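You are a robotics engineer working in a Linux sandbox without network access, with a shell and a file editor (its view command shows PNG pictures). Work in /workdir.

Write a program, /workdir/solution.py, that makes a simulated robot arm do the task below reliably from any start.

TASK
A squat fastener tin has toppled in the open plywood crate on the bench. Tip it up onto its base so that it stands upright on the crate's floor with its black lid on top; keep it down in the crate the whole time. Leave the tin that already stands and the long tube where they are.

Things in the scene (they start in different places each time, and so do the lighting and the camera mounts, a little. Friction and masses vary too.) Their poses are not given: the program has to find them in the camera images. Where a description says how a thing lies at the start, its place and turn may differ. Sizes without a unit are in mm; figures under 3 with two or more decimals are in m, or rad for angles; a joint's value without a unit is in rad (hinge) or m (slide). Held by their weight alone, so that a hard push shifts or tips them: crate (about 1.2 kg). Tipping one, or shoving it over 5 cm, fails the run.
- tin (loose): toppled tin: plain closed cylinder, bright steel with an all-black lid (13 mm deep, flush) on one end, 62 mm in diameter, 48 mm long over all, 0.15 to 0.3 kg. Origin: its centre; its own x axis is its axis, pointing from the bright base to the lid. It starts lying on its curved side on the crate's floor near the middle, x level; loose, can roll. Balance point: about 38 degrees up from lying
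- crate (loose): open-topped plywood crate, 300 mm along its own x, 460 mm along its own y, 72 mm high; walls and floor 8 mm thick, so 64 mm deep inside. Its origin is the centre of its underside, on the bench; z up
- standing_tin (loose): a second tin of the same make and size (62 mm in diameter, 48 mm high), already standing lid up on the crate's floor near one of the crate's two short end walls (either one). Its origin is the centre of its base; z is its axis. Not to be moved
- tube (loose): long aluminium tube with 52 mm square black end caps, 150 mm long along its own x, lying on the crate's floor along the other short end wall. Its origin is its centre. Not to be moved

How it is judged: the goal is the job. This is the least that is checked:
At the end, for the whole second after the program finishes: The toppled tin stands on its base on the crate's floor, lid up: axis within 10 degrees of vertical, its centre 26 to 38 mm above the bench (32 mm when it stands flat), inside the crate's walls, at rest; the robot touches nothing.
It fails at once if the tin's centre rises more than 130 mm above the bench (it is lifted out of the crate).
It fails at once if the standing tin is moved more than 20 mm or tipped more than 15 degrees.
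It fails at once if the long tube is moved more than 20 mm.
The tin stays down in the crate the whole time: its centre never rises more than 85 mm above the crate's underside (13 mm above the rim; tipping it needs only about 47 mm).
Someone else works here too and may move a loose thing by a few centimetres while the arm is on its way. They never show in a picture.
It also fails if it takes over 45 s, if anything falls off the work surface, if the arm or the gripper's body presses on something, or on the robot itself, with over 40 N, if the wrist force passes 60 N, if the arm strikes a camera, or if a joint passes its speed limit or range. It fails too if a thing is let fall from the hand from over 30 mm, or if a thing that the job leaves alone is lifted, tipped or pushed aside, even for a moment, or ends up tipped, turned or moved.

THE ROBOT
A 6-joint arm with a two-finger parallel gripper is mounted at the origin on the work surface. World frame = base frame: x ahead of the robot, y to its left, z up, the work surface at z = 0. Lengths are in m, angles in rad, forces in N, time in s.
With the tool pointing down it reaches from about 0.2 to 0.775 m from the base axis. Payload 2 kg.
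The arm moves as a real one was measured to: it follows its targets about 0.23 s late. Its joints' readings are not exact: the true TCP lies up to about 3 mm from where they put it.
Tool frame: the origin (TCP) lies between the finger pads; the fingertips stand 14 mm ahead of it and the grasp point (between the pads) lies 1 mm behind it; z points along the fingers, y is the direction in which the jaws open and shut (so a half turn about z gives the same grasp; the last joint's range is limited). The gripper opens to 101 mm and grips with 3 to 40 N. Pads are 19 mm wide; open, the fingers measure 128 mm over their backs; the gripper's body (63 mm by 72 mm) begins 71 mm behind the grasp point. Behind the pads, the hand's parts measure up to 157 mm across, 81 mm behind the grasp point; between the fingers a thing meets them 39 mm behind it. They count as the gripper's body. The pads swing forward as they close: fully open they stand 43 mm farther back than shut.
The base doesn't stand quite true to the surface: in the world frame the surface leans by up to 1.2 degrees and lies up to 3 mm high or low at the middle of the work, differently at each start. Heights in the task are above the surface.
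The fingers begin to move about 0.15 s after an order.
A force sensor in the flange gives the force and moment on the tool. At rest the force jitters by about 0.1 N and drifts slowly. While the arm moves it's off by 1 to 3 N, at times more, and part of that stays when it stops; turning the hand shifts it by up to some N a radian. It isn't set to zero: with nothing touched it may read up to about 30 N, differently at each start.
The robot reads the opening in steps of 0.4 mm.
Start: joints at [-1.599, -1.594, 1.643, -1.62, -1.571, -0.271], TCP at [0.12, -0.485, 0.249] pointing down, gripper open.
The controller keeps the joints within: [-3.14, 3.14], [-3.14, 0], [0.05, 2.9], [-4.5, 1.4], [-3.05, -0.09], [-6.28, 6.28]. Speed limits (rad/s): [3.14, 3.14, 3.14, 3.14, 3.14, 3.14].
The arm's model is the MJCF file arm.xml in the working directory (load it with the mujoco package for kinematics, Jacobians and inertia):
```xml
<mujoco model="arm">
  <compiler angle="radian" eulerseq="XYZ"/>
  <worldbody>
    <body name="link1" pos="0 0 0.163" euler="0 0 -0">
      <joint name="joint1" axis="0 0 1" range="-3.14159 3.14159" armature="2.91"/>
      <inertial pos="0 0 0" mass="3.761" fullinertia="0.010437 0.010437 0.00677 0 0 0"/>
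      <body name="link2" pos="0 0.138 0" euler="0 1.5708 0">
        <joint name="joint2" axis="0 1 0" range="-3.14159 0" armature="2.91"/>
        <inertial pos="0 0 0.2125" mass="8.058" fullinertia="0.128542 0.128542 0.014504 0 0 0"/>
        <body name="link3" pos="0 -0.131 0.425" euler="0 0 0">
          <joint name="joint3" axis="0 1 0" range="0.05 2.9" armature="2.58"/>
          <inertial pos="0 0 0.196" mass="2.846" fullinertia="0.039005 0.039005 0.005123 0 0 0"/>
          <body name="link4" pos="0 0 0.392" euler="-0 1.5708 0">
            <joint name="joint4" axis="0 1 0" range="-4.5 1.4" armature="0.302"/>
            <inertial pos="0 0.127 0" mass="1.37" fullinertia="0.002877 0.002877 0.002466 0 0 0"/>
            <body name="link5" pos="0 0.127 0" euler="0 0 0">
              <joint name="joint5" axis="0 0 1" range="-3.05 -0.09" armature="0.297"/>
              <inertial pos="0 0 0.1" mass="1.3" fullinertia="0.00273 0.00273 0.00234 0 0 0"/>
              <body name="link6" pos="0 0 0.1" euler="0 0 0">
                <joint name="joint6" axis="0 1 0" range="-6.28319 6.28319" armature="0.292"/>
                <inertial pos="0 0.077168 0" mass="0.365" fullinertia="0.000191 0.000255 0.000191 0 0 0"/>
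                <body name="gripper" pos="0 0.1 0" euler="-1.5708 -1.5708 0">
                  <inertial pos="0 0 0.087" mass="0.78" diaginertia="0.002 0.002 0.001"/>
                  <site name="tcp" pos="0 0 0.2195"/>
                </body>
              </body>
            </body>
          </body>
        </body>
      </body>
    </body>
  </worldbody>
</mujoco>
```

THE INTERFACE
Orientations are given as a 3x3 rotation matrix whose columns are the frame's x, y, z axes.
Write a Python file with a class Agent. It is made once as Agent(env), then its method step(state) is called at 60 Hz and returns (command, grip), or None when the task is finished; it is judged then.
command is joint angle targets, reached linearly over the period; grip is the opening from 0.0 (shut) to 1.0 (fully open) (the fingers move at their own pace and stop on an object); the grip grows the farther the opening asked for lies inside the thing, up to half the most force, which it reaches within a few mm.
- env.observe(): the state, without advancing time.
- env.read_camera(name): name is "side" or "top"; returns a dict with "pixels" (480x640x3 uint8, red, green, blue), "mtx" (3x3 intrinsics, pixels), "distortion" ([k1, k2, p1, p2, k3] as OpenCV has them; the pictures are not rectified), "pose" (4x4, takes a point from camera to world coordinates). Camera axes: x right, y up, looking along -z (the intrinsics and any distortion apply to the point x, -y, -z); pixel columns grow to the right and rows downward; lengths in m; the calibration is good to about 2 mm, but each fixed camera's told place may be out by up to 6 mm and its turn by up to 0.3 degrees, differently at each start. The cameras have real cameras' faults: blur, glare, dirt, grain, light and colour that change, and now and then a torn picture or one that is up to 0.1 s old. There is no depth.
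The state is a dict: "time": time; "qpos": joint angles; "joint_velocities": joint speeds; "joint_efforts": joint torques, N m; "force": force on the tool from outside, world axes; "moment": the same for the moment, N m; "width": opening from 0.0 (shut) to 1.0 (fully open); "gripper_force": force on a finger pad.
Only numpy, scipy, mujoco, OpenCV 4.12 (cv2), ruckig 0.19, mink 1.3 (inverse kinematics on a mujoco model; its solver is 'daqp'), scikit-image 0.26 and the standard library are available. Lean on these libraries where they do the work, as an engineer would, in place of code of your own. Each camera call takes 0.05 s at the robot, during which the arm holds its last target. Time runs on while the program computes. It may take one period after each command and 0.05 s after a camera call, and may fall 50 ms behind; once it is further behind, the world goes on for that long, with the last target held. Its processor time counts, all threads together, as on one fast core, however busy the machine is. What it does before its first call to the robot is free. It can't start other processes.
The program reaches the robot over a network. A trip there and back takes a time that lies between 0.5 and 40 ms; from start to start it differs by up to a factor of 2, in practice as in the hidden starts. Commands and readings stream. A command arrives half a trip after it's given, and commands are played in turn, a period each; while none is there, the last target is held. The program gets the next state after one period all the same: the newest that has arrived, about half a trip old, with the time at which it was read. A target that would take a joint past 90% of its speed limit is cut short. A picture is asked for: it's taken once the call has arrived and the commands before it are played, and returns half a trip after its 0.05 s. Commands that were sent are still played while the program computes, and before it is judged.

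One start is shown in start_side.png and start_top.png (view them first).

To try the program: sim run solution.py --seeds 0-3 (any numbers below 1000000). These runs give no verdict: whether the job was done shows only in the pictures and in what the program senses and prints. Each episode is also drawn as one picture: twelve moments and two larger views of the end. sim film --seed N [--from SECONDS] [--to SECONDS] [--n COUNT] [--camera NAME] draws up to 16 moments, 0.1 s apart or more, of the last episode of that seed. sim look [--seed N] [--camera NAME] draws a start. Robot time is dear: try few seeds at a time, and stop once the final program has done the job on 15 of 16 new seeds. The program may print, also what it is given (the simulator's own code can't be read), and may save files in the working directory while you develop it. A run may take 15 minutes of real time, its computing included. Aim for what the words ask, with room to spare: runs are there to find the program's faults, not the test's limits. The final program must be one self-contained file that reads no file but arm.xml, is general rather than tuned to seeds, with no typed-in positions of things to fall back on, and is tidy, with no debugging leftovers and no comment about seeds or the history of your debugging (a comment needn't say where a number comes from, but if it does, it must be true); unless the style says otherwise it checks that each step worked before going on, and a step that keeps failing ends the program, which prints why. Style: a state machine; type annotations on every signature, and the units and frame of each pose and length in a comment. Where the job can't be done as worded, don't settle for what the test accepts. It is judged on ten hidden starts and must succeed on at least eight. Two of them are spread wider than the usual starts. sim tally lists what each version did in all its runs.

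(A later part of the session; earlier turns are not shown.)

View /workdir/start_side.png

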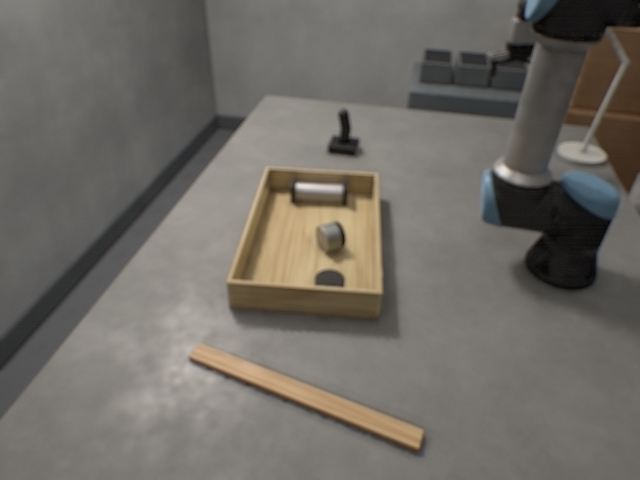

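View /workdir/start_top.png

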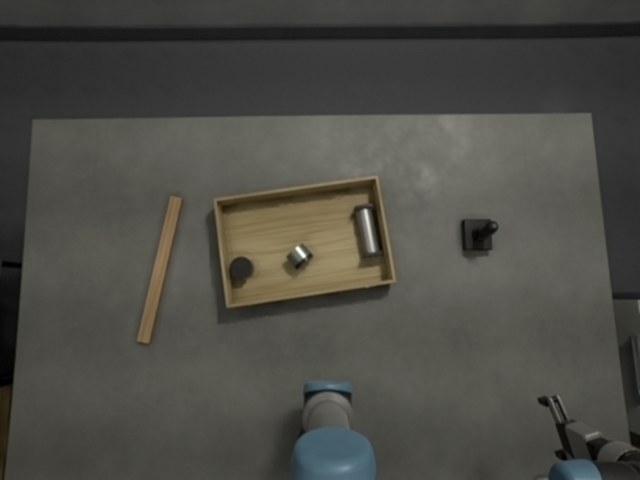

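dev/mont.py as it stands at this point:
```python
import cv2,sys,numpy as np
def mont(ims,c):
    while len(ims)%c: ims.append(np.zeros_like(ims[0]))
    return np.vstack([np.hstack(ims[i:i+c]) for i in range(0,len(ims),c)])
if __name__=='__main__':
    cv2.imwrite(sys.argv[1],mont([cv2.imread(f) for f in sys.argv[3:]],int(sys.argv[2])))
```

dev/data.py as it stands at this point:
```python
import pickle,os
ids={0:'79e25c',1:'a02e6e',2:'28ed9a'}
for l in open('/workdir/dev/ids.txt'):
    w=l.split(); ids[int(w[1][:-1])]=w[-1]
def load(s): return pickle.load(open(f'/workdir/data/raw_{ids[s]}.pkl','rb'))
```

```bash
cd /workdir; python -c "import mujoco,mink,ruckig,scipy;print(mujoco.__version__,scipy.__version__)"; cat > dev/p0_head.py <<'E'
"""Tip a toppled tin up onto its base inside a crate.

The hand takes the tin across its curved side while leaning towards the lid, turns it a quarter
turn about the jaws' axis just clear of the crate's floor, lowers it until the floor is felt, and
lets go. A tin that lies too awkwardly for that is first shifted to the middle of the crate.

Units are m, rad, N and s; image coordinates are in pixels (px). Frames:
  world  the robot's base frame
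  crate  origin at the centre of the underside, y along the long side, z up
  tin    origin at its centre, x from the base to the lid
  tool   origin at the TCP, z along the fingers, y along the jaws' travel
A pose is a 4x4 matrix; `a_b` is the pose of frame b in frame a.
"""
from __future__ import annotations

import itertools
from collections.abc import Callable, Generator, Iterator
from dataclasses import dataclass, replace
from enum import Enum, auto
from typing import Any

import cv2
import mink
import mujoco
import numpy as np
import ruckig
from scipy.interpolate import CubicSpline
from scipy.optimize import least_squares
from scipy.spatial.transform import Rotation

Array = np.ndarray
Command = tuple[Array, float]  # joint targets (rad), opening (0 shut to 1 open)

# Sizes of the things, m.
TIN_RADIUS = 0.031
TIN_HALF = 0.024  # half of the length
LID_DEPTH = 0.013
CRATE_HALF = np.array([0.150, 0.230])  # outside, along crate x and y
CRATE_HEIGHT = 0.072
PLY = 0.008  # thickness of the walls and the floor
TUBE_HALF = np.array([0.075, 0.026, 0.026])  # along crate x, y and z

UPRIGHT = np.pi / 2  # rad, tilt of a tin that stands lid up


class Failure(Exception):
    """A step did not work; the message says why."""


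def make_pose(position: Any, rotation: Array | None = None) -> Array:
    """Pose from a position (m) and a rotation matrix, both in the parent frame."""
    pose = np.eye(4)
    pose[:3, 3] = position
    if rotation is not None:
        pose[:3, :3] = rotation
    return pose


def transform(pose: Array, points: Array) -> Array:
    """Take points (..., 3; m) from a pose's own frame to its parent frame."""
    return points @ pose[:3, :3].T + pose[:3, 3]


def yaw_pitch(yaw: float, pitch: float) -> Array:
    """Rotation whose x axis is turned by `yaw` about z and raised by `pitch` (rad)."""
    cy, sy, cp, sp = np.cos(yaw), np.sin(yaw), np.cos(pitch), np.sin(pitch)
    return np.array([[cy * cp, -sy, -cy * sp], [sy * cp, cy, -sy * sp], [sp, 0.0, cp]])


def wrap(angle: float) -> float:
    """The same angle within +-pi, rad."""
    return (angle + np.pi) % (2 * np.pi) - np.pi


def box_corners(half: Any) -> Array:
    """The 8 corners of a box with these half sizes, about its centre, m."""
    return np.array(list(itertools.product((-1, 1), repeat=3))) * half


@dataclass(frozen=True)
class Tin:
    """Where a tin is, in the crate frame."""

    x: float  # m, centre
    y: float  # m, centre
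    heading: float = 0.0  # rad, of the lid's direction about z
    tilt: float = 0.0  # rad, of the lid's direction above level

    def pose(self, gap: float = 0.0) -> Array:
        """crate_tin with the tin's lowest point `gap` (m) above the floor."""
        height = TIN_RADIUS * abs(np.cos(self.tilt)) + TIN_HALF * abs(np.sin(self.tilt))
        return make_pose([self.x, self.y, PLY + height + gap], yaw_pitch(self.heading, self.tilt))


@dataclass(frozen=True)
class Scene:
    """What the cameras found."""

    world_crate: Array
    tube: Array  # m, centre (x, y) in the crate frame
    standing: Array  # m, centre (x, y) of the other tin in the crate frame
    tin: Tin

    def tin_position(self) -> Array:
        """The tin's centre, m, world frame."""
        return (self.world_crate @ self.tin.pose())[:3, 3]


E
cat > dev/p1_vision.py <<'E'
# ------------------------------------------------------------------------------------ vision


@dataclass
class View:
    """One camera's undistorted picture."""

    rgb: Array  # float32, 0 to 255
    mtx: Array  # intrinsics, px
    world_camera: Array  # camera frame: x right, y down, z ahead
    clear: Array  # float32, 1 where the robot does not hide the scene, else 0

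    @staticmethod
    def from_frames(frames: list[dict[str, Any]]) -> View:
        """Merge three frames by their median, which drops a torn one and thins the grain."""
        a, b, c = (frame["pixels"] for frame in frames)
        median = np.maximum(np.minimum(a, b), np.minimum(np.maximum(a, b), c))
        mtx = np.asarray(frames[0]["mtx"], float)
        rgb = cv2.undistort(median, mtx, np.asarray(frames[0]["distortion"], float))
        return View(rgb.astype(np.float32), mtx, frames[0]["pose"] @ np.diag([1, -1, -1, 1]),
                    np.ones(rgb.shape[:2], np.float32))

    def project(self, points: Array) -> Array:
        """Image coordinates (..., 2; px) of world points (..., 3; m)."""
        rays = (points - self.world_camera[:3, 3]) @ self.world_camera[:3, :3] @ self.mtx.T
        return rays[..., :2] / rays[..., 2:]

    def cover(self, hulls: list[Array]) -> Array:
        """Mask that is 0 on the convex hulls of these sets of world points (m), else 1."""
        mask = np.ones(self.rgb.shape[:2], np.uint8)
        for points in hulls:
            cv2.fillConvexPoly(mask, cv2.convexHull(np.rint(self.project(points)).astype(np.int32)), 0)
        return mask.astype(np.float32)

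    def yellow(self) -> tuple[Array, Array]:
        """Excess of red and green over blue, zero on the grey bench: in grey levels, and as a
        share of the brightness, which shadows hardly change."""
        warm, blue = (self.rgb[..., 0] + self.rgb[..., 1]) / 2, self.rgb[..., 2]
        cast = np.median((warm[::4, ::4] + 1) / (blue[::4, ::4] + 1))
        excess = cv2.GaussianBlur(warm - cast * blue, (0, 0), 0.8)
        return excess, excess / (cv2.GaussianBlur(warm, (0, 0), 0.8) + 10)


def sample(image: Array, pixels: Array) -> Array:
    """Interpolate an image at a grid of image coordinates (rows, columns, 2; px)."""
    return cv2.remap(image, pixels.astype(np.float32), None, cv2.INTER_LINEAR)


def plane_grid(xs: Array, ys: Array, z: float) -> Array:
    """Level grid of points (len(xs), len(ys), 3), m, in the frame of the arguments."""
    return np.stack(np.broadcast_arrays(xs[:, None], ys[None, :], z), axis=-1)


def search_crate(top: View) -> Array:
    """Rough world_crate: the place and turn at which its outline best encloses plywood colour."""
    cell = 0.008  # m
    xs, ys = np.arange(0.1, 1.0, cell), np.arange(-0.7, 0.7, cell)  # m, world frame
    pixels = top.project(plane_grid(xs, ys, CRATE_HEIGHT))
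    wood = (np.clip(sample(top.yellow()[1], pixels) / 0.06, 0, 2) - 1) * sample(top.clear, pixels)
    span = np.arange(-40, 41) * cell
    offsets = plane_grid(span, span, 0.0)
    best = (-np.inf, np.eye(4))
    for yaw in np.radians(np.arange(-90, 90, 3)):
        outside = (np.abs(offsets @ yaw_pitch(yaw, 0))[..., :2] - CRATE_HALF).max(axis=-1)  # m
        template = (np.where(outside < 0, 1, -1) * (np.abs(outside) < 0.03)).astype(np.float32)
        score = cv2.filter2D(wood, -1, template, borderType=cv2.BORDER_CONSTANT) / np.abs(template).sum()
        i, j = np.unravel_index(score.argmax(), score.shape)
        if score[i, j] > best[0]:
            best = (score[i, j], make_pose([xs[i], ys[j], 0], yaw_pitch(yaw, 0)))
    if best[0] < 0.3:
        raise Failure("the crate is not to be seen")
    return best[1]


def measure_outline(view: View, excess: Array, world_crate: Array, reach: int) -> tuple[Array, Array, Array]:
    """Find the crate's outline within `reach` px of where it is expected. Returns points on it
    (m, crate frame), where they are seen (px), and the outline's outward normals in the image."""
    corners = box_corners([*CRATE_HALF, CRATE_HEIGHT / 2]) + [0, 0, CRATE_HEIGHT / 2]
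    image_corners = view.project(transform(world_crate, corners))
    order = cv2.convexHull(image_corners.astype(np.float32), returnPoints=False).ravel()
    points, normals = [], []
    for a, b in zip(order, np.roll(order, -1)):
        along = image_corners[b] - image_corners[a]
        count = int(np.linalg.norm(along) / 6)
        for share in np.linspace(0.1, 0.9, count if count > 2 else 0):
            points.append(corners[a] + share * (corners[b] - corners[a]))
            normals.append(np.array([along[1], -along[0]]) / np.linalg.norm(along))
    points, normals = np.array(points), np.array(normals)
    steps = np.arange(-reach, reach + 0.1, 0.25)  # px
    lines = view.project(transform(world_crate, points))[:, None] + steps[:, None] * normals[:, None]
    drop = sample(excess, lines - normals[:, None]) - sample(excess, lines + normals[:, None])
    clear = sample(view.clear, lines).min(axis=1) > 0.99
    good = clear & (drop.max(axis=1) > 0.3 * np.median(drop.max(axis=1)))
    return points[good], lines[np.arange(len(lines)), drop.argmax(axis=1)][good], normals[good]


def nudge(pose: Array, change: Array) -> Array:
    """A pose shifted by change[:3] (m) and turned by change[3:] (rad) along its own axes."""
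    return pose @ make_pose(change[:3], Rotation.from_rotvec(change[3:]).as_matrix())


def fit_crate(views: list[View], world_crate: Array, calibrate: bool) -> Array:
    """Fit world_crate to its outline in all views. With `calibrate`, the bench's height and lean
    and the views' camera poses are fitted too, each within what it may be out by."""
    loose = 1.0 if calibrate else 1e-3
    crate_spread = np.array([0.1, 0.1, 0.0025 * loose, 0.01 * loose, 0.01 * loose, 0.3])  # m, rad
    camera_spread = np.array([0.003] * 3 + [0.0025] * 3) * loose  # m, rad
    told = [view.world_camera for view in views]
    excesses = [view.yellow()[0] for view in views]

    def apply(params: Array) -> Array:
        """Set the camera poses and return world_crate; params are in units of their spreads."""
        for view, pose, own in zip(views, told, params[6:].reshape(-1, 7)):
            view.world_camera = nudge(pose, own[:6] * camera_spread)
        return nudge(world_crate, params[:6] * crate_spread)

    def residuals(params: Array, outlines: list[tuple[Array, Array, Array]]) -> Array:
        """Priors, then robust outline errors; each view's seventh parameter is edge blur, px."""
        pose, parts = apply(params), [params]
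        for view, (points, seen, normals), blur in zip(views, outlines, params[12::7]):
            error = ((view.project(transform(pose, points)) - seen) * normals).sum(axis=1) + 0.5 * blur
            parts.append(0.7 * error / (1 + error ** 2) ** 0.35)
        return np.concatenate(parts)

    params = np.zeros(6 + 7 * len(views))
    for reach in (10, 4):
        pose = apply(params)
        outlines = [measure_outline(v, e, pose, reach) for v, e in zip(views, excesses)]
        params = least_squares(residuals, params, args=(outlines,), method="lm", ftol=1e-4).x
    return apply(params)


def find_contents(top: View, world_crate: Array, before: Scene | None) -> tuple[Array, Array, Array]:
    """Centres (x, y; m, crate frame) of the tube, the standing tin and the toppled tin, found as
    grey patches on the plywood. A neighbour that the robot hides keeps its place from `before`."""
    cell = 0.003  # m
    xs, ys = (np.arange(-half + PLY, half - PLY, cell) for half in CRATE_HALF)
    grid = plane_grid(xs, ys, PLY + 2 * TIN_HALF)
    pixels = top.project(transform(world_crate, grid))
    clear = sample(top.clear, pixels)
    washed_out = cv2.morphologyEx((sample(top.rgb, pixels)[..., 1] > 245).astype(np.uint8),
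                                  cv2.MORPH_OPEN, np.ones((9, 9), np.uint8))
    yellow = sample(top.yellow()[1], pixels)
    wood = np.percentile(yellow[clear > 0.5], 75)
    grey = np.clip(1 - yellow / wood, 0, 1) * clear * (1 - washed_out)

    def mean(image: Array, size_x: float, size_y: float) -> Array:
        """Running mean over a box (m, crate frame)."""
        size = (int(size_y / cell) | 1, int(size_x / cell) | 1)
        return cv2.blur(image, size, borderType=cv2.BORDER_CONSTANT)

    def peak(score: Array, allowed: Array, name: str) -> Array:
        """The best allowed place (x, y; m, crate frame)."""
        score = np.where(allowed, score, 0)
        if score.max() < 0.12:
            raise Failure(f"the {name} is not to be seen")
        return grid[np.unravel_index(score.argmax(), score.shape)][:2]

    def hidden(centre: Array, half: Array) -> bool:
        """Whether the robot hides any of this box (m, crate frame) or its surroundings."""
        return clear[(np.abs(grid[..., :2] - centre) < half + 0.02).all(axis=-1)].min() < 0.5

    bar = mean(grey, 0.145, 0.045) - 0.5 * mean(grey, 0.145, 0.090)
    spot = mean(grey, 0.045, 0.045) - mean(grey, 0.100, 0.100)
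    ends = grid[..., 1] / CRATE_HALF[1]  # -1 and 1 at the end walls
    if before and hidden(before.tube, TUBE_HALF[:2]):
        tube = before.tube
    else:
        tube = peak(bar, (ends * np.sign(before.tube[1]) if before else np.abs(ends)) > 0.65, "tube")
    if before and hidden(before.standing, np.full(2, TIN_RADIUS)):
        standing = before.standing
    else:
        standing = peak(spot, ends * np.sign(tube[1]) < -0.68, "standing tin")
    free = ((np.abs(grid[..., :2] - tube) - TUBE_HALF[:2]).max(axis=-1) > 0.02) & (
        np.linalg.norm(grid[..., :2] - standing, axis=-1) > 0.05)
    return tube, standing, peak(spot, free, "toppled tin")


def hats(values: Array, count: int, period: float) -> Array:
    """Weights (len(values), count) that interpolate linearly between knots spread over a period."""
    distance = np.abs((values[:, None] * count / period - np.arange(count) + count / 2) % count - count / 2)
    return np.maximum(0, 1 - distance).astype(np.float32)


class TinPatch:
    """The part of a view around the tin, and how well a tin in a given pose explains it.

    The tin is drawn as regions whose colours are unknown and found by linear least squares: the
    end face, strips along the steel and along the lid (they mirror their surroundings), and
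    sectors of floor around it (some lie in shadow)."""

    BLUR = 1.1  # px
    AROUND = np.linspace(0, 2 * np.pi, 64, endpoint=False)  # rad, about tin x
    NORMALS = np.stack([0 * AROUND, np.cos(AROUND), np.sin(AROUND)], axis=1)  # tin frame
    STEEL_ROWS, LID_ROWS = 11, 4
    ROW_WIDTHS = np.repeat([(2 * TIN_HALF - LID_DEPTH) / STEEL_ROWS, LID_DEPTH / LID_ROWS],
                           [STEEL_ROWS, LID_ROWS])  # m, along tin x
    SIDE = TIN_RADIUS * NORMALS[:, None] + np.outer(
        np.cumsum(ROW_WIDTHS) - ROW_WIDTHS / 2 - TIN_HALF, [1, 0, 0])  # m, tin frame
    SPIRAL = np.arange(300) + 0.5
    FACE = TIN_RADIUS * np.sqrt(SPIRAL / len(SPIRAL))[:, None] * np.stack(
        [0 * SPIRAL, np.cos(2.39996 * SPIRAL), np.sin(2.39996 * SPIRAL)], axis=1)  # m, tin frame
    STEEL_STRIPS, LID_STRIPS = hats(AROUND, 20, 2 * np.pi), hats(AROUND, 6, 2 * np.pi)

    def __init__(self, view: View, world_crate: Array, near: Tin, mask: Array) -> None:
        self.view, self.world_crate = view, world_crate
        centre = (world_crate @ near.pose())[:3, 3]  # m, world frame
        self.scale = view.mtx[0, 0] / (np.linalg.inv(view.world_camera) @ [*centre, 1])[2]  # px per m
        radius = int(0.052 * self.scale)  # px
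        u, v = np.rint(view.project(centre))
        span = np.arange(-radius, radius + 1, dtype=np.float32)
        self.us, self.vs = np.float32(u) + span, np.float32(v) + span
        pixels = np.stack(np.meshgrid(self.us, self.vs), axis=-1)
        du, dv = (axis.ravel() for axis in np.meshgrid(span, span))
        inside = np.hypot(du, dv) <= radius
        self.used = inside & (sample(mask, pixels).ravel() > 0.5)
        self.visible = self.used.sum() / inside.sum()
        self.sectors = hats(np.arctan2(dv, du)[self.used], 10, 2 * np.pi)
        red, green, blue = sample(view.rgb, pixels).reshape(-1, 3)[self.used].T
        warm = (red + green) / 2
        self.colours = np.stack([20 * np.sqrt((2 * warm + blue) / 3), 2 * (warm - blue)], axis=1)

    def splat(self, points: Array) -> tuple[Array, Array]:
        """Each world point's (m) blurred footprint along the patch's rows and columns."""
        pixels = self.view.project(points).astype(np.float32)
        return tuple(np.exp(np.maximum(-0.5 * ((axis - pixels[..., k, None]) / self.BLUR) ** 2, -20))
                     for k, axis in ((1, self.vs), (0, self.us)))

    def regions(self, tin: Tin) -> Array:
        """How much of each used pixel each region covers (pixels, regions)."""
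        world_tin = self.world_crate @ tin.pose()
        eye = np.linalg.inv(world_tin) @ self.view.world_camera  # the camera in the tin frame
        depth = -eye[:3, 3] @ eye[:3, 2]  # m
        gain = self.scale ** 2 / (2 * np.pi * self.BLUR ** 2) / depth
        facing = self.NORMALS @ eye[:3, 3] - TIN_RADIUS
        front = facing > 0
        rows, columns = self.splat(transform(world_tin, self.SIDE[front]))
        areas = np.outer(facing[front], self.ROW_WIDTHS) * TIN_RADIUS * self.AROUND[1] * gain
        rows = (rows * areas[..., None].astype(np.float32)).transpose(0, 2, 1)
        n = self.STEEL_ROWS
        steel = (rows[..., :n] @ columns[:, :n]).reshape(len(rows), -1).T @ self.STEEL_STRIPS[front]
        lid = (rows[..., n:] @ columns[:, n:]).reshape(len(rows), -1).T @ self.LID_STRIPS[front]
        rows, columns = self.splat(transform(world_tin, self.FACE + [np.sign(eye[0, 3]) * TIN_HALF, 0, 0]))
        area = max(abs(eye[0, 3]) - TIN_HALF, 0) * np.pi * TIN_RADIUS ** 2 / len(self.FACE) * gain
        face = (rows.T @ columns).reshape(-1, 1) * np.float32(area)
        body = np.hstack([face, steel, lid])[self.used]
        return np.hstack([body, self.sectors * (1 - body.sum(axis=1, keepdims=True))])

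    def residuals(self, tin: Tin) -> Array:
        """What a tin in this pose leaves unexplained, in grey levels."""
        regions = self.regions(tin).astype(float)
        normal = regions.T @ regions + 0.05 * np.eye(regions.shape[1])
        colours = self.colours - self.colours.mean(axis=0)
        return (colours - regions @ np.linalg.solve(normal, regions.T @ colours)).ravel()


def tin_misfit(patches: list[TinPatch], tin: Tin) -> float:
    """Sum over the views of the log of the mean squared residual."""
    return sum(np.log(np.mean(patch.residuals(tin) ** 2)) for patch in patches)


def refine_tin(patches: list[TinPatch], start: Tin, rounds: int) -> Tin:
    """Move a tin to the nearest best fit."""
    noise = [np.std(patch.residuals(start)) * np.sqrt(patch.used.sum()) for patch in patches]

    def moved(change: Array) -> Tin:
        """`start` shifted by change[:2] (cm, crate frame) and turned by change[2] (0.3 rad)."""
        return Tin(start.x + 0.01 * (change[0] - 1), start.y + 0.01 * (change[1] - 1),
                   start.heading + 0.3 * (change[2] - 1), start.tilt)

    def residuals(change: Array) -> Array:
        return np.concatenate([p.residuals(moved(change)) / n for p, n in zip(patches, noise)])

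    return moved(least_squares(residuals, np.ones(3), diff_step=0.01, ftol=2e-3, max_nfev=rounds).x)


E
cat > dev/t_vis.py <<'E'
import sys,time; sys.path.insert(0,'/workdir/dev')
from data import *; from mont import mont
exec(open('dev/p0_head.py').read()+open('dev/p1_vision.py').read())
def draw(v,wc,tin,col,S=5,R=32,c=None,im=None):
    T=wc@tin.pose()
    if im is None:
        im=cv2.resize(v.rgb[c[1]-R:c[1]+R,c[0]-R:c[0]+R,::-1],None,fx=S,fy=S,interpolation=cv2.INTER_CUBIC).clip(0,255).astype(np.uint8)
    for x in (-TIN_HALF,TIN_HALF-LID_DEPTH,TIN_HALF):
        P=TinPatch.NORMALS*TIN_RADIUS+[x,0,0]
        eye=(np.linalg.inv(T)@v.world_camera)[:3,3]
        vis=(TinPatch.NORMALS@eye>0)|((abs(x)==TIN_HALF)&(x*eye[0]>0))
        for p in (v.project(transform(T,P[vis][::2]))-c+R+.5)*S: cv2.circle(im,tuple(p.astype(int)),1,col,-1)
    return im
if __name__=='__main__':
  ims=[]
  for s in range(16):
    fr=load(s); t0=time.process_time()
    V=[View.from_frames(fr[c]) for c in ('top','side')]; told=[v.world_camera.copy() for v in V]
    w0=search_crate(V[0]); t1=time.process_time()
    wc=fit_crate(V,w0,True); t2=time.process_time()
    tube,st,xy=find_contents(V[0],wc,None)
    out=[]
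    for v in V:
        P=[TinPatch(v,wc,Tin(*xy),v.clear)]
        r=[refine_tin(P,Tin(*xy,h),6) for h in np.radians(np.arange(0,360,30))]
        r=sorted([(tin_misfit(P,t),i,t) for i,t in enumerate(r)]); b=r[0][2]
        b=refine_tin(P,b,10)
        alt=min([m for m,i,t in r if abs(wrap(t.heading-b.heading))>.6])-r[0][0]
        up=tin_misfit(P,refine_tin(P,Tin(*xy,0,UPRIGHT),6))-r[0][0]
        out.append(f'({b.x*1e3:6.1f},{b.y*1e3:6.1f},{np.degrees(wrap(b.heading)):5.0f}) m{r[0][0]:.1f} alt{alt:.2f} up{up:.2f}')
        ims.append(draw(v,wc,b,(0,0,255),c=v.project(transform(wc,np.array([*xy,.039]))).astype(int),S=4))
    p=transform(wc,np.array([*xy,.039]))
    sh=[np.linalg.norm(v.project(p)-replace(v,world_camera=T).project(p)) for v,T in zip(V,told)]
    print(s,(wc[:3,3]*1e3).round(0),np.degrees(wc[:2,2]).round(1),np.round(sh,1),(tube*1e3).round(),(st*1e3).round(),(xy*1e3).round(),*out,f't {t1-t0:.2f} {t2-t1:.2f} {time.process_time()-t2:.2f}')
  cv2.imwrite('dev/m.png',mont(ims,8))
E
OMP_NUM_THREADS=1 OPENBLAS_NUM_THREADS=1 python dev/t_vis.py
```

View /workdir/dev/m.png

```text
3.10.0 1.16.1
0 [625.  -5.   0.] [ 0.1 -0.5] [1.4 1.6] [   5. -177.] [ 35. 180.] [44.  6.] (  44.4,   2.5, -121) m4.2 alt0.60 up2.09 (  44.8,   7.5, -120) m3.8 alt0.97 up1.56 t 0.14 0.04 0.45
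1 [487. 199.   2.] [ 0.7 -0.6] [1.8 2.6] [-16. 180.] [   8. -189.] [44. 69.] (  40.7,  66.0, -149) m3.5 alt1.05 up2.01 (  40.9,  74.2, -149) m4.8 alt0.35 up1.17 t 0.13 0.03 0.52
2 [ 469. -130.   -0.] [0.1 0.2] [1.2 1.9] [ -43. -174.] [ -7. 183.] [-4. 60.] (  -0.8,  65.2,   77) m3.8 alt0.33 up1.67 ( -10.9,  62.4, -100) m4.0 alt0.41 up1.60 t 0.13 0.04 0.47
3 [597. -81.   0.] [-0.4  0.4] [0.2 0.3] [  38. -180.] [-10. 183.] [ 23. -75.] (  25.1, -77.7, -105) m3.7 alt0.62 up1.59 (  23.1, -76.1, -105) m4.5 alt0.05 up0.58 t 0.13 0.02 0.41
4 [558. -62.   1.] [0.  0.1] [0.4 0.7] [-13. 180.] [  59. -180.] [47. -9.] (  51.0, -10.8,   39) m3.6 alt0.56 up1.90 (  47.4,  -3.0,   36) m4.1 alt0.26 up1.16 t 0.12 0.03 0.40
5 [573. 170.  -1.] [-0.3 -0.2] [1.1 1.2] [ -31. -180.] [ 17. 183.] [ 50. -36.] (  49.0, -33.9,  162) m3.9 alt0.15 up1.26 (  47.2, -27.2,  167) m4.4 alt0.29 up1.35 t 0.13 0.03 0.45
6 [485. -43.   2.] [ 0.2 -0.2] [0.3 0.7] [  29. -183.] [-49. 189.] [-76. -51.] ( -73.0, -55.9, -108) m3.8 alt1.00 up1.99 ( -71.6, -55.8, -108) m4.0 alt0.25 up0.70 t 0.12 0.03 0.45
7 [611.  73.   0.] [-0.2 -0.6] [0.7 0.9] [-25. 177.] [  44. -183.] [65. 84.] (  60.1,  78.9,  -59) m4.3 alt0.80 up1.84 (  67.8,  83.3,  -49) m4.5 alt0.14 up0.81 t 0.12 0.03 0.48
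8 [585.  71.   2.] [ 0.3 -0.2] [0.5 0.9] [ -61. -180.] [-31. 180.] [-70. -30.] ( -72.6, -24.9,  163) m3.7 alt0.37 up1.71 ( -74.3, -33.3,  163) m4.5 alt0.21 up1.00 t 0.13 0.03 0.46
9 [510. 135.  -1.] [ 0.5 -0.1] [1.5 2.6] [-28. 180.] [ -70. -183.] [ 44. -39.] (  42.9, -44.8, -142) m3.9 alt0.74 up1.79 (  41.1, -37.3, -143) m3.8 alt1.08 up1.75 t 0.13 0.03 0.48
10 [557.  -6.  -0.] [ 0.4 -0.3] [0.5 1. ] [  5. 180.] [ -13. -180.] [-55. -72.] ( -51.4, -75.3,  -89) m4.1 alt0.63 up1.94 ( -53.3, -68.3,   87) m3.7 alt0.11 up0.92 t 0.13 0.03 0.42
11 [636. -89.   1.] [0.1 0.1] [1.7 2. ] [ 11. 177.] [  68. -183.] [-34. -78.] ( -33.3, -77.2,    3) m3.5 alt0.79 up1.93 ( -34.0, -70.1,    6) m4.1 alt0.41 up0.84 t 0.13 0.03 0.40
12 [534.  15.   1.] [-0.4  0.4] [1.4 2.1] [-37. 174.] [  62. -180.] [-25. -75.] ( -22.7, -68.8,   13) m4.4 alt0.87 up1.87 ( -25.4, -69.2,   11) m4.4 alt0.27 up0.81 t 0.13 0.03 0.44
13 [709. -26.   1.] [ 0.3 -0.1] [2.2 2.2] [-46. 183.] [  59. -180.] [-61. -60.] ( -56.7, -62.1,  -81) m3.3 alt0.73 up1.88 ( -61.3, -55.5,  -74) m3.3 alt0.09 up1.03 t 0.14 0.03 0.45
14 [ 506. -134.    1.] [-0.2  0. ] [0.5 0.8] [ 11. 183.] [  -7. -183.] [50. 45.] (  49.3,  42.4,  -82) m4.1 alt0.93 up1.90 (  54.8,  48.5,  -81) m4.0 alt0.04 up1.04 t 0.13 0.03 0.46
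15 [520. 130.  -0.] [-0.3 -0.4] [0.6 0.9] [  5. 180.] [ -10. -180.] [ -1. -54.] (  -0.9, -58.3,  -56) m4.1 alt0.71 up1.76 (  -4.4, -53.7,  -60) m4.3 alt0.27 up1.02 t 0.13 0.03 0.44
```

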